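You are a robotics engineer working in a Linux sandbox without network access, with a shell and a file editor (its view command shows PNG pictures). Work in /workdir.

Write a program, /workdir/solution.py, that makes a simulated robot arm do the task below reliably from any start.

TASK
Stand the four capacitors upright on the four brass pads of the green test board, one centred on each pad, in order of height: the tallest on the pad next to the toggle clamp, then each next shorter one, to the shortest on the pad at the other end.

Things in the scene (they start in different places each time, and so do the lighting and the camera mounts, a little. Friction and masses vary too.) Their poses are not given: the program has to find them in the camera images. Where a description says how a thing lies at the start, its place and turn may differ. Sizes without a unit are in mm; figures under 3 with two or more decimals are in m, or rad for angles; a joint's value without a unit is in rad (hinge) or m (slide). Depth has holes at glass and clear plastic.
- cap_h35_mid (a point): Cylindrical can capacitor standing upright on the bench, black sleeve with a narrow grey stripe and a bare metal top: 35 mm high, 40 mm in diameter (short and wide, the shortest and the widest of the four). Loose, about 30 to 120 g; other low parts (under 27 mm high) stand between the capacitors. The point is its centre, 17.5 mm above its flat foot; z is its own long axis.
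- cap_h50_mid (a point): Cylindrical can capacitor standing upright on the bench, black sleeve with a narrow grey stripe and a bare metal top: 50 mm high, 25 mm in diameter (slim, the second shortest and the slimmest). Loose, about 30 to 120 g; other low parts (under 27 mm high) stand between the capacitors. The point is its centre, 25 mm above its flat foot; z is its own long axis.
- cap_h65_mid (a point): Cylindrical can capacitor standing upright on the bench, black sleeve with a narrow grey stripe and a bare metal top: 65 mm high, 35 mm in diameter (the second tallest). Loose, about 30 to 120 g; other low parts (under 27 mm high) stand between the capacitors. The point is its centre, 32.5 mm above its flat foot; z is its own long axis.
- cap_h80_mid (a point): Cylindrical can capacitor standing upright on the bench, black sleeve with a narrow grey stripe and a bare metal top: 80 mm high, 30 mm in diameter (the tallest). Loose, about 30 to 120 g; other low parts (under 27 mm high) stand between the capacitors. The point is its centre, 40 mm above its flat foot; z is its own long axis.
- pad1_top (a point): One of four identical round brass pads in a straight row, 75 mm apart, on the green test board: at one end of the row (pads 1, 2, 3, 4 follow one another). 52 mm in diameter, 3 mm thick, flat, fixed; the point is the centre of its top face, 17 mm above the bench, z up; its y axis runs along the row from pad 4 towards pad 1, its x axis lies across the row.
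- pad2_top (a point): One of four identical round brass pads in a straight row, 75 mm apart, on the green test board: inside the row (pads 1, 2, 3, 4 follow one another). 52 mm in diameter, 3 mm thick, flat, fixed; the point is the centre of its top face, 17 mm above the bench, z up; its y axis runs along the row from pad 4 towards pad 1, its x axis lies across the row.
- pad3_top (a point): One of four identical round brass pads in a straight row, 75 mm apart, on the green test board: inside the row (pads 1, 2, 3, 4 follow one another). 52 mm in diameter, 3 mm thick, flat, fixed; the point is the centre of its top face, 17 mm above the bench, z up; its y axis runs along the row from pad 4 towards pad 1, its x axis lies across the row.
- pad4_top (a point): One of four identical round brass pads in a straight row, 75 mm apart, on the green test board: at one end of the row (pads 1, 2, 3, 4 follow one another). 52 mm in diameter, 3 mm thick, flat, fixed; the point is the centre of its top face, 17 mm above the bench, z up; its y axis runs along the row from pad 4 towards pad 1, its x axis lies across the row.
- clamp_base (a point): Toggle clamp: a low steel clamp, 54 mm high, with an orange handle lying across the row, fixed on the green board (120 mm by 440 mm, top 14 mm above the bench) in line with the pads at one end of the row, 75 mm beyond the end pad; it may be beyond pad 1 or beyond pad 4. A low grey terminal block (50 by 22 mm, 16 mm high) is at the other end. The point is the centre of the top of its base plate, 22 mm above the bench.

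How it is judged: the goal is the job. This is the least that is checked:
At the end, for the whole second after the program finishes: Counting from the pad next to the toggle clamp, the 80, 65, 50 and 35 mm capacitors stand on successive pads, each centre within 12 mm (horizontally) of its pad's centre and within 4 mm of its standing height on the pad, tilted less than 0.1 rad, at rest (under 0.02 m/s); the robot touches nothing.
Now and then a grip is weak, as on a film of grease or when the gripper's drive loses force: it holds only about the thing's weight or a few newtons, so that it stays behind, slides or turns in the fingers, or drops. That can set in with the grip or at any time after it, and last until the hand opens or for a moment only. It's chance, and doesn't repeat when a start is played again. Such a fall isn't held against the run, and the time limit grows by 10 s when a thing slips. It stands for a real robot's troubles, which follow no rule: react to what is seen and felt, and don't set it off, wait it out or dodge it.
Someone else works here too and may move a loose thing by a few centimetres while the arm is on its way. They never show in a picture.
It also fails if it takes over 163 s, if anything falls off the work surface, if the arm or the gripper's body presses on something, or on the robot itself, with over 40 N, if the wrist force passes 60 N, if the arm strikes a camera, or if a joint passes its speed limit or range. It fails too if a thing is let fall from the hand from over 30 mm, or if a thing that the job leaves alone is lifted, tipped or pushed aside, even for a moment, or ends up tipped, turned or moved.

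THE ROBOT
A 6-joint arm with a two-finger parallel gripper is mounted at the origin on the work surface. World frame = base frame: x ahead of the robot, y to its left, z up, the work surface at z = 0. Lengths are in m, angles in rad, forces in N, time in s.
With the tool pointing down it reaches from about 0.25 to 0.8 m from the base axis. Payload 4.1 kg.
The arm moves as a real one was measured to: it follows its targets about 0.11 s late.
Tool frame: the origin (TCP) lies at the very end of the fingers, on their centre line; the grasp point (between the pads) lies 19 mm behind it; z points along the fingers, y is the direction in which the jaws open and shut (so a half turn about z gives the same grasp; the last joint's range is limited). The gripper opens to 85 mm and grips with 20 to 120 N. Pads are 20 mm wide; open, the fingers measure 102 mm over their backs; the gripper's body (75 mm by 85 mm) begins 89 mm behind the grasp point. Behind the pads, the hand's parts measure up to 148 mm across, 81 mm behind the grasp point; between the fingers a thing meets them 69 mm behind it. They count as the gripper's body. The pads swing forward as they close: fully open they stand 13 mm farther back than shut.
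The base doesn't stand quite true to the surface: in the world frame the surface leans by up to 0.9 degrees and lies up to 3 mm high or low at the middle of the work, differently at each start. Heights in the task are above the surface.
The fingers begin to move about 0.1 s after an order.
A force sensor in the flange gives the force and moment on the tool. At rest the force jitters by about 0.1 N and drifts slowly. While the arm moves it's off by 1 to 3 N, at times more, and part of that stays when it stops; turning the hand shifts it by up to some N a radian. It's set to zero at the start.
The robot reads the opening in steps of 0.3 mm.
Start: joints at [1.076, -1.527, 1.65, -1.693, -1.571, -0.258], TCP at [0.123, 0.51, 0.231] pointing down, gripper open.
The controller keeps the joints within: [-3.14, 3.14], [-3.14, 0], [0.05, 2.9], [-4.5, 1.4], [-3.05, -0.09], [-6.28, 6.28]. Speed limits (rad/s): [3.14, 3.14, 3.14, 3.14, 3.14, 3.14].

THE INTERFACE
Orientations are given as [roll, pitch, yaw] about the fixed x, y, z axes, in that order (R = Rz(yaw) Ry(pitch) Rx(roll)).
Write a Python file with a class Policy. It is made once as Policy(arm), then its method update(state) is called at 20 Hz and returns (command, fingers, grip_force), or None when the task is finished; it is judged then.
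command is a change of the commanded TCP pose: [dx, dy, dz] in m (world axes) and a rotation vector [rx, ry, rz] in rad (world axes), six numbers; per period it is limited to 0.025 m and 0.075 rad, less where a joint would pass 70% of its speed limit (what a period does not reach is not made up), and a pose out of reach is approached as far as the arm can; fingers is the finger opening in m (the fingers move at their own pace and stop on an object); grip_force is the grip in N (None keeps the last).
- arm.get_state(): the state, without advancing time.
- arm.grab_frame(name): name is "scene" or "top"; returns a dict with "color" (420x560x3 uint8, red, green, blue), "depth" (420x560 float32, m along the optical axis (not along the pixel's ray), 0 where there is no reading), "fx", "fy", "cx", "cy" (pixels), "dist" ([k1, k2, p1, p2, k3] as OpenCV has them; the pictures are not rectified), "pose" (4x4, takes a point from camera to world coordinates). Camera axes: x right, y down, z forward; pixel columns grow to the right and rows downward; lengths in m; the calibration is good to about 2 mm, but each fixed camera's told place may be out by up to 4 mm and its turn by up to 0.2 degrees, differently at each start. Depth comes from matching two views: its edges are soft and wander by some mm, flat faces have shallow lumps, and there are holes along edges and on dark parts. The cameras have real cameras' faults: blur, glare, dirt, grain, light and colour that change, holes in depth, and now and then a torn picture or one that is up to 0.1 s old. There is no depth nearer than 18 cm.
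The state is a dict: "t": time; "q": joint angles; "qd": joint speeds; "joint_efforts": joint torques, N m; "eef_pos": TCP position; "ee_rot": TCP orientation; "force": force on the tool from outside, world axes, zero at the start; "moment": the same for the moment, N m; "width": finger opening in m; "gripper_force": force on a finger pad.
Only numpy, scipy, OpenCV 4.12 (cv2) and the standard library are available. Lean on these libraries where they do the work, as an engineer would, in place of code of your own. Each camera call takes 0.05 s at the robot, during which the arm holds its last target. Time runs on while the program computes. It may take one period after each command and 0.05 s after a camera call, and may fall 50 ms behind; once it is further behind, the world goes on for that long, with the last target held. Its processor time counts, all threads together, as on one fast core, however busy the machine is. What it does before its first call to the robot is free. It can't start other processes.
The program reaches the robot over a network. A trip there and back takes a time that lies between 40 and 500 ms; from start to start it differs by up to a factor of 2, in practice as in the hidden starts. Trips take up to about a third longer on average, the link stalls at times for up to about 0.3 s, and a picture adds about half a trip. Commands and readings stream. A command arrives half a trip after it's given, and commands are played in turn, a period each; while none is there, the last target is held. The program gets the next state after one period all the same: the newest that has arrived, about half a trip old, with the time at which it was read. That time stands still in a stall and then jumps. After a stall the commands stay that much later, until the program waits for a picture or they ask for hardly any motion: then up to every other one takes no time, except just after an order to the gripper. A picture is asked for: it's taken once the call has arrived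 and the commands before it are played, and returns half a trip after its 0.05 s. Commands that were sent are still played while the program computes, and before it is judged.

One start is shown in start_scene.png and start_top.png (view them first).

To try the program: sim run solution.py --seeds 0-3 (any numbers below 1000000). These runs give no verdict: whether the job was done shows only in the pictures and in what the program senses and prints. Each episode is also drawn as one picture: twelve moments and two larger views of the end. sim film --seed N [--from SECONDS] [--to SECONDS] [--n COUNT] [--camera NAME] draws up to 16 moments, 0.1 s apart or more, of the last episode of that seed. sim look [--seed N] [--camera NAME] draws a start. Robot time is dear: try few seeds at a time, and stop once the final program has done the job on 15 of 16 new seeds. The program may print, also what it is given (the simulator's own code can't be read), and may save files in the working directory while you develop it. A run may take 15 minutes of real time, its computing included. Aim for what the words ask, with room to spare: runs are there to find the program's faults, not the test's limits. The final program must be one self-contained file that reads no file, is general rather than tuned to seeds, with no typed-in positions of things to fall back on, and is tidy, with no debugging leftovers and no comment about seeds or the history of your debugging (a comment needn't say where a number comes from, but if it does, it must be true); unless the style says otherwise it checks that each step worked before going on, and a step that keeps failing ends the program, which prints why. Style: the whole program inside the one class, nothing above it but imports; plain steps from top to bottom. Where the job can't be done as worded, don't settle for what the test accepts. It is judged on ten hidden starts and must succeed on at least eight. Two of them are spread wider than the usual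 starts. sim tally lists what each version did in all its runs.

View /workdir/start_scene.png

View /workdir/start_top.png

```bash
cd /workdir; ls -la; sim --help; sim run --help; sim look --help; sim film --help; nproc; python3 -V
```

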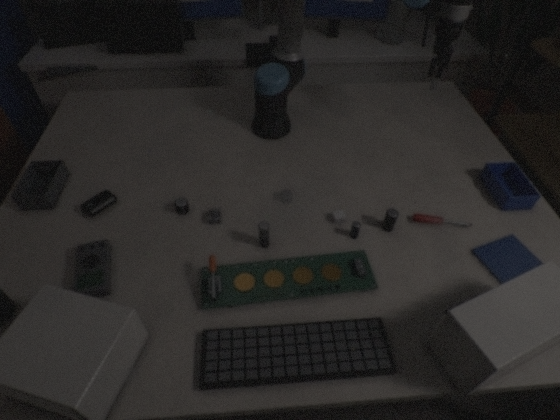

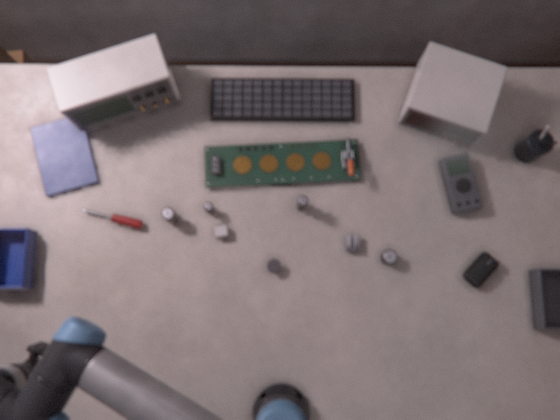

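```text
total 628
drwxr-xr-x  3 agent agent   4096 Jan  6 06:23 .
drwxr-xr-x 23 root  root    4096 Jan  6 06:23 ..
drwxr-xr-x  2 agent agent   4096 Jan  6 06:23 pics
-rw-r--r--  1 agent agent 326000 Jan  1  1970 start_scene.png
-rw-r--r--  1 agent agent 300714 Jan  1  1970 start_top.png
usage: sim [-h] {run,look,film,tally} ...

positional arguments:
  {run,look,film,tally}

options:
  -h, --help            show this help message and exit
usage: sim run [-h] [--seeds SEEDS] [--film] program

positional arguments:
  program

options:
  -h, --help     show this help message and exit
  --seeds SEEDS
  --film
usage: sim look [-h] [--seed SEED] [--camera CAMERA]

options:
  -h, --help       show this help message and exit
  --seed SEED
  --camera CAMERA
usage: sim film [-h] [--seed SEED] [--from START] [--to STOP] [--n N]
                [--camera CAMERA]

options:
  -h, --help       show this help message and exit
  --seed SEED
  --from START
  --to STOP
  --n N
  --camera CAMERA
4
Python 3.13.15
```

```bash
cd /workdir; mkdir -p data; cat > cap.py <<'E'
import numpy as np, pickle, time, os
class Policy:
    def __init__(s, arm):
        s.arm=arm
    def update(s, st):
        print(st)
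        fr={'top':[], 'scene':[]}
        for i in range(4):
            for n in fr:
                fr[n].append(s.arm.grab_frame(n))
                print(n, s.arm.get_state()['t'])
        k=len(os.listdir('/workdir/data'))
        pickle.dump(fr,open('/workdir/data/f%d_%d.pkl'%(k,os.getpid()),'wb'))
        for n in fr:
            print({k:v for k,v in fr[n][0].items() if k not in('color','depth')})
        return None
E
sim run cap.py --seeds 0-5 2>&1 | head -150; ls data pics
```

```text
seed 0: ran (2.9 s)
  peaks (forces smoothed over 0.04 s; joint_speed as a share of its limit): {'wrist_N': 0.02, 'joint_speed': 0.0}
  printed:
    {'t': 0.0, 'q': array([ 1.075896, -1.527096,  1.649604, -1.6932  , -1.5708  , -0.258108]), 'qd': array([ 7.23433678e-04, -2.80020180e-04, -7.39793981e-04, -5.72819214e-04,
           -5.88190962e-04,  3.31427868e-05]), 'joint_efforts': array([ 3.22715685e-02, -2.50383860e+01, -2.29290161e+01, -2.54327224e+00,
           -7.06684484e-03,  1.36327238e-02]), 'eef_pos': array([0.12315878, 0.51033511, 0.23115472]), 'ee_rot': array([-3.14156958e+00,  1.01808525e-04,  1.33400400e+00]), 'force': array([0., 0., 0.]), 'moment': array([-7.61587444e-05, -1.07157786e-03,  6.48208594e-04]), 'gripper_force': 0.0, 'width': 0.08532400000000001}
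    top 0.1417
    scene 0.375
    top 0.575
    scene 0.7167
    top 0.9583
    scene 1.1417
    top 1.325
    scene 1.5417
    {'fx': 533.75, 'fy': 533.75, 'cx': 279.58750000000003, 'cy': 219.65, 'dist': array([0.0198, 0.    , 0.    , 0.    , 0.    ]), 'pose': array([[-0.00586464, -0.98033666,  0.19724515,  0.23376072],
           [-0.99995632,  0.00718467,  0.00597738, -0.01941309],
           [-0.00727699, -0.19720148, -0.98033597,  1.48131206],
           [ 0.        ,  0.        ,  0.        ,  1.        ]])}
    {'fx': 376.075, 'fy': 375.90000000000003, 'cx': 280.375, 'cy': 209.85, 'dist': array([-0.028 ,  0.0185,  0.    ,  0.    ,  0.    ]), 'pose': array([[ 0.08468027,  0.75367606, -0.65176809,  1.18977529],
           [ 0.99632777, -0.05573692,  0.06499509, -0.06355377],
           [ 0.0126577 , -0.65487846, -0.75562821,  0.85142899],
           [ 0.        ,  0.        ,  0.        ,  1.        ]])}
seed 1: ran (2.58 s)
  peaks (forces smoothed over 0.04 s; joint_speed as a share of its limit): {'wrist_N': 0.05, 'joint_speed': 0.0}
  printed:
    {'t': 0.0, 'q': array([ 1.075896, -1.527096,  1.649604, -1.6932  , -1.5708  , -0.258096]), 'qd': array([-8.28220847e-05,  2.18773190e-04, -7.90156848e-04,  3.31716359e-04,
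            8.54872993e-04,  4.45251443e-04]), 'joint_efforts': array([-3.43284878e-01, -2.45153492e+01, -2.29714421e+01, -2.56170569e+00,
            2.00094777e-02,  3.16716525e-02]), 'eef_pos': array([0.12315878, 0.51033511, 0.23115472]), 'ee_rot': array([-3.14156958e+00,  1.01808801e-04,  1.33399200e+00]), 'force': array([0., 0., 0.]), 'moment': array([0.0124202 , 0.00827965, 0.00468007]), 'gripper_force': 0.0, 'width': 0.08532400000000001}
    top 0.1167
    scene 0.275
    top 0.4417
    scene 0.6083
    top 0.7583
    scene 0.925
    top 1.1
    scene 1.25
    {'fx': 533.75, 'fy': 533.75, 'cx': 279.58750000000003, 'cy': 219.65, 'dist': array([0.0198, 0.    , 0.    , 0.    , 0.    ]), 'pose': array([[-3.70904138e-02, -9.80835383e-01,  1.91275331e-01,
             2.37020209e-01],
           [-9.99289375e-01,  3.76893613e-02, -5.07108143e-04,
             4.00796789e-03],
           [-6.71165543e-03, -1.91158214e-01, -9.81536291e-01,
             1.50473199e+00],
           [ 0.00000000e+00,  0.00000000e+00,  0.00000000e+00,
             1.00000000e+00]])}
    {'fx': 376.075, 'fy': 375.90000000000003, 'cx': 280.375, 'cy': 209.85, 'dist': array([-0.028 ,  0.0185,  0.    ,  0.    ,  0.    ]), 'pose': array([[ 0.12753826,  0.72606449, -0.67569546,  1.2015153 ],
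           [ 0.99182512, -0.09053623,  0.08992292, -0.07777676],
           [ 0.00411492, -0.68164034, -0.73167583,  0.8044094 ],
           [ 0.        ,  0.        ,  0.        ,  1.        ]])}
seed 2: ran (3.04 s)
  peaks (forces smoothed over 0.04 s; joint_speed as a share of its limit): {'wrist_N': 0.02, 'joint_speed': 0.0}
  printed:
    {'t': 0.0, 'q': array([ 1.075908, -1.527096,  1.649604, -1.6932  , -1.5708  , -0.258096]), 'qd': array([-6.01859906e-04, -4.04053515e-04,  5.32807979e-04,  2.90004995e-04,
            5.61727840e-05, -8.79092082e-04]), 'joint_efforts': array([ 1.22651482e-01, -2.52431671e+01, -2.29176484e+01, -2.53860365e+00,
           -1.23944250e-03, -2.44198079e-02]), 'eef_pos': array([0.12315265, 0.51033659, 0.23115472]), 'ee_rot': array([-3.14156958e+00,  1.01808801e-04,  1.33400400e+00]), 'force': array([0., 0., 0.]), 'moment': array([-0.00019066,  0.00180438,  0.00136067]), 'gripper_force': 0.0, 'width': 0.08532400000000001}
    top 0.2333
    scene 0.4333
    top 0.6667
    scene 0.8667
    top 1.0833
    scene 1.2833
    top 1.475
    scene 1.6833
    {'fx': 533.75, 'fy': 533.75, 'cx': 279.58750000000003, 'cy': 219.65, 'dist': array([0.0198, 0.    , 0.    , 0.    , 0.    ]), 'pose': array([[ 0.01462616, -0.97915577,  0.20258344,  0.22405065],
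           [-0.99980891, -0.01694971, -0.00973938,  0.00503319],
           [ 0.0129701 , -0.20240228, -0.97921657,  1.50317575],
           [ 0.        ,  0.        ,  0.        ,  1.        ]])}
    {'fx': 376.075, 'fy': 375.90000000000003, 'cx': 280.375, 'cy': 209.85, 'dist': array([-0.028 ,  0.0185,  0.    ,  0.    ,  0.    ]), 'pose': array([[ 0.07839068,  0.74998677, -0.65679125,  1.20728446],
           [ 0.99691013, -0.06228261,  0.04786502, -0.06061341],
           [-0.00500854, -0.65851403, -0.75255179,  0.83783293],
           [ 0.        ,  0.        ,  0.        ,  1.        ]])}
seed 3: ran (2.73 s)
  peaks (forces smoothed over 0.04 s; joint_speed as a share of its limit): {'wrist_N': 0.04, 'joint_speed': 0.0}
  printed:
    {'t': 0.0, 'q': array([ 1.075896, -1.527096,  1.649604, -1.6932  , -1.5708  , -0.258096]), 'qd': array([-3.52932812e-05,  4.62797501e-04,  9.02968421e-04, -1.19522084e-04,
            6.86210268e-04, -5.48466292e-04]), 'joint_efforts': array([ 4.42778051e-01, -2.53115190e+01, -2.29224957e+01, -2.49965069e+00,
            3.79236516e-02, -4.83927007e-03]), 'eef_pos': array([0.12315878, 0.51033511, 0.23115472]), 'ee_rot': array([-3.14156958e+00,  1.01808801e-04,  1.33399200e+00]), 'force': array([0., 0., 0.]), 'moment': array([-0.00977773,  0.00153146,  0.00745381]), 'gripper_force': 0.0, 'width': 0.08532400000000001}
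    top 0.1333
    scene 0.3
    top 0.4917
    scene 0.6667
    top 0.8417
    scene 1.0167
    top 1.2
    scene 1.3917
    {'fx': 533.75, 'fy': 533.75, 'cx': 279.58750000000003, 'cy': 219.65, 'dist': array([0.0198, 0.    , 0.    , 0.    , 0.    ]), 'pose': array([[ 0.02308895, -0.98129644,  0.19111307,  0.21890996],
           [-0.99969789, -0.02105085,  0.01268803, -0.00272757],
           [-0.00842763, -0.19134829, -0.98148602,  1.49917645],
           [ 0.        ,  0.        ,  0.        ,  1.        ]])}
    {'fx': 376.075, 'fy': 375.90000000000003, 'cx': 280.375, 'cy': 209.85, 'dist': array([-0.028 ,  0.0185,  0.    ,  0.    ,  0.    ]), 'pose': array([[ 9.10335993e-02,  7.58032800e-01, -6.45832144e-01,
             1.19553569e+00],
           [ 9.95847612e-01, -6.88734325e-02,  5.95313690e-02,
            -7.14245004e-02],
           [ 6.46053713e-04, -6.48569753e-01, -7.61154950e-01,
             8.45939344e-01],
           [ 0.00000000e+00,  0.00000000e+00,  0.00000000e+00,
             1.00000000e+00]])}
seed 4: ran (2.85 s)
  peaks (forces smoothed over 0.04 s; joint_speed as a share of its limit): {'wrist_N': 0.04, 'joint_speed': 0.0}
  printed:
    {'t': 0.0, 'q': array([ 1.075896, -1.527096,  1.649604, -1.6932  , -1.5708  , -0.258096]), 'qd': array([-3.35756508e-04,  3.41120463e-04, -2.88755080e-04, -2.66589193e-04,
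            5.19856129e-05,  1.78190881e-04]), 'joint_efforts': array([-2.53496700e-01, -2.45769001e+01, -2.29977050e+01, -2.55436811e+00,
           -3.79095243e-02, -1.86167924e-02]), 'eef_pos': array([0.12315878, 0.51033511, 0.23115472]), 'ee_rot': array([-3.14156958e+00,  1.01808801e-04,  1.33399200e+00]), 'force': array([0., 0., 0.]), 'moment': array([ 0.00173449, -0.00324408,  0.0151807 ]), 'gripper_force': 0.0, 'width': 0.08532400000000001}
    top 0.15
    scene 0.3583
    top 0.525
    scene 0.7
    top 0.8833
    scene 1.0583
    top 1.2167
    scene 1.5
    {'fx': 533.75, 'fy': 533.75, 'cx': 279.58750000000003, 'cy': 219.65, 'dist': array([0.0198, 0.    , 0.    , 0.    , 0.    ]), 'pose': array([[ 0.07715191, -0.977634  ,  0.19565109,  0.23228638],
           [-0.99700183, -0.07681396,  0.00932606, -0.00604867],
           [ 0.00591126, -0.19578402, -0.98062922,  1.51112819],
           [ 0.        ,  0.        ,  0.        ,  1.        ]])}
    {'fx': 376.075, 'fy': 375.90000000000003, 'cx': 280.375, 'cy': 209.85, 'dist': array([-0.028 ,  0.0185,  0.    ,  0.    ,  0.    ]), 'pose': array([[ 0.09502348,  0.72510304, -0.68205287,  1.21321715],
           [ 0.99542599, -0.07601249,  0.05787227, -0.03988948],
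           [-0.00988118, -0.68443238, -0.72900938,  0.83320134],
           [ 0.        ,  0.        ,  0.        ,  1.        ]])}
seed 5: ran (2.86 s)
  peaks (forces smoothed over 0.04 s; joint_speed as a share of its limit): {'wrist_N': 0.02, 'joint_speed': 0.0}
  printed:
    {'t': 0.0, 'q': array([ 1.075896, -1.527096,  1.649604, -1.6932  , -1.5708  , -0.258108]), 'qd': array([-7.14052906e-05,  7.44989473e-04, -5.36253939e-04, -6.59210753e-04,
            1.09412479e-04, -5.29056374e-05]), 'joint_efforts': array([ 3.96134423e-02, -2.53635719e+01, -2.29557384e+01, -2.50809113e+00,
           -4.70787677e-02,  1.58288339e-02]), 'eef_pos': array([0.12315878, 0.51033511, 0.23115472]), 'ee_rot': array([-3.14156958e+00,  1.01808525e-04,  1.33400400e+00]), 'force': array([0., 0., 0.]), 'moment': array([-0.01460977, -0.00513842, -0.00124642]), 'gripper_force': 0.0, 'width': 0.08532400000000001}
    top 0.1167
    scene 0.4833
    top 0.6583
    scene 0.8083
    top 0.9917
    scene 1.175
    top 1.35
    scene 1.5167
    {'fx': 533.75, 'fy': 533.75, 'cx': 279.58750000000003, 'cy': 219.65, 'dist': array([0.0198, 0.    , 0.    , 0.    , 0.    ]), 'pose': array([[-1.46567928e-02, -9.80944639e-01,  1.93733821e-01,
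             2.27673268e-01],
           [-9.99892460e-01,  1.44753989e-02, -2.35194699e-03,
            -3.96763823e-03],
           [-4.97244544e-04, -1.93747459e-01, -9.81051311e-01,
             1.49194669e+00],
           [ 0.00000000e+00,  0.00000000e+00,  0.00000000e+00,
             1.00000000e+00]])}
    {'fx': 376.075, 'fy': 375.90000000000003, 'cx': 280.375, 'cy': 209.85, 'dist': array([-0.028 ,  0.0185,  0.    ,  0.    ,  0.    ]), 'pose': array([[ 0.0839455 ,  0.75017237, -0.65589219,  1.19515636],
           [ 0.99610167, -0.04526991,  0.07571064, -0.08067516],
           [ 0.02710385, -0.65969088, -0.75104815,  0.83409997],
           [ 0.        ,  0.        ,  0.        ,  1.        ]])}
6 run
data:
f0_873.pkl
f1_878.pkl
f2_868.pkl
f3_870.pkl
f4_2506.pkl
f5_2503.pkl

pics:
```

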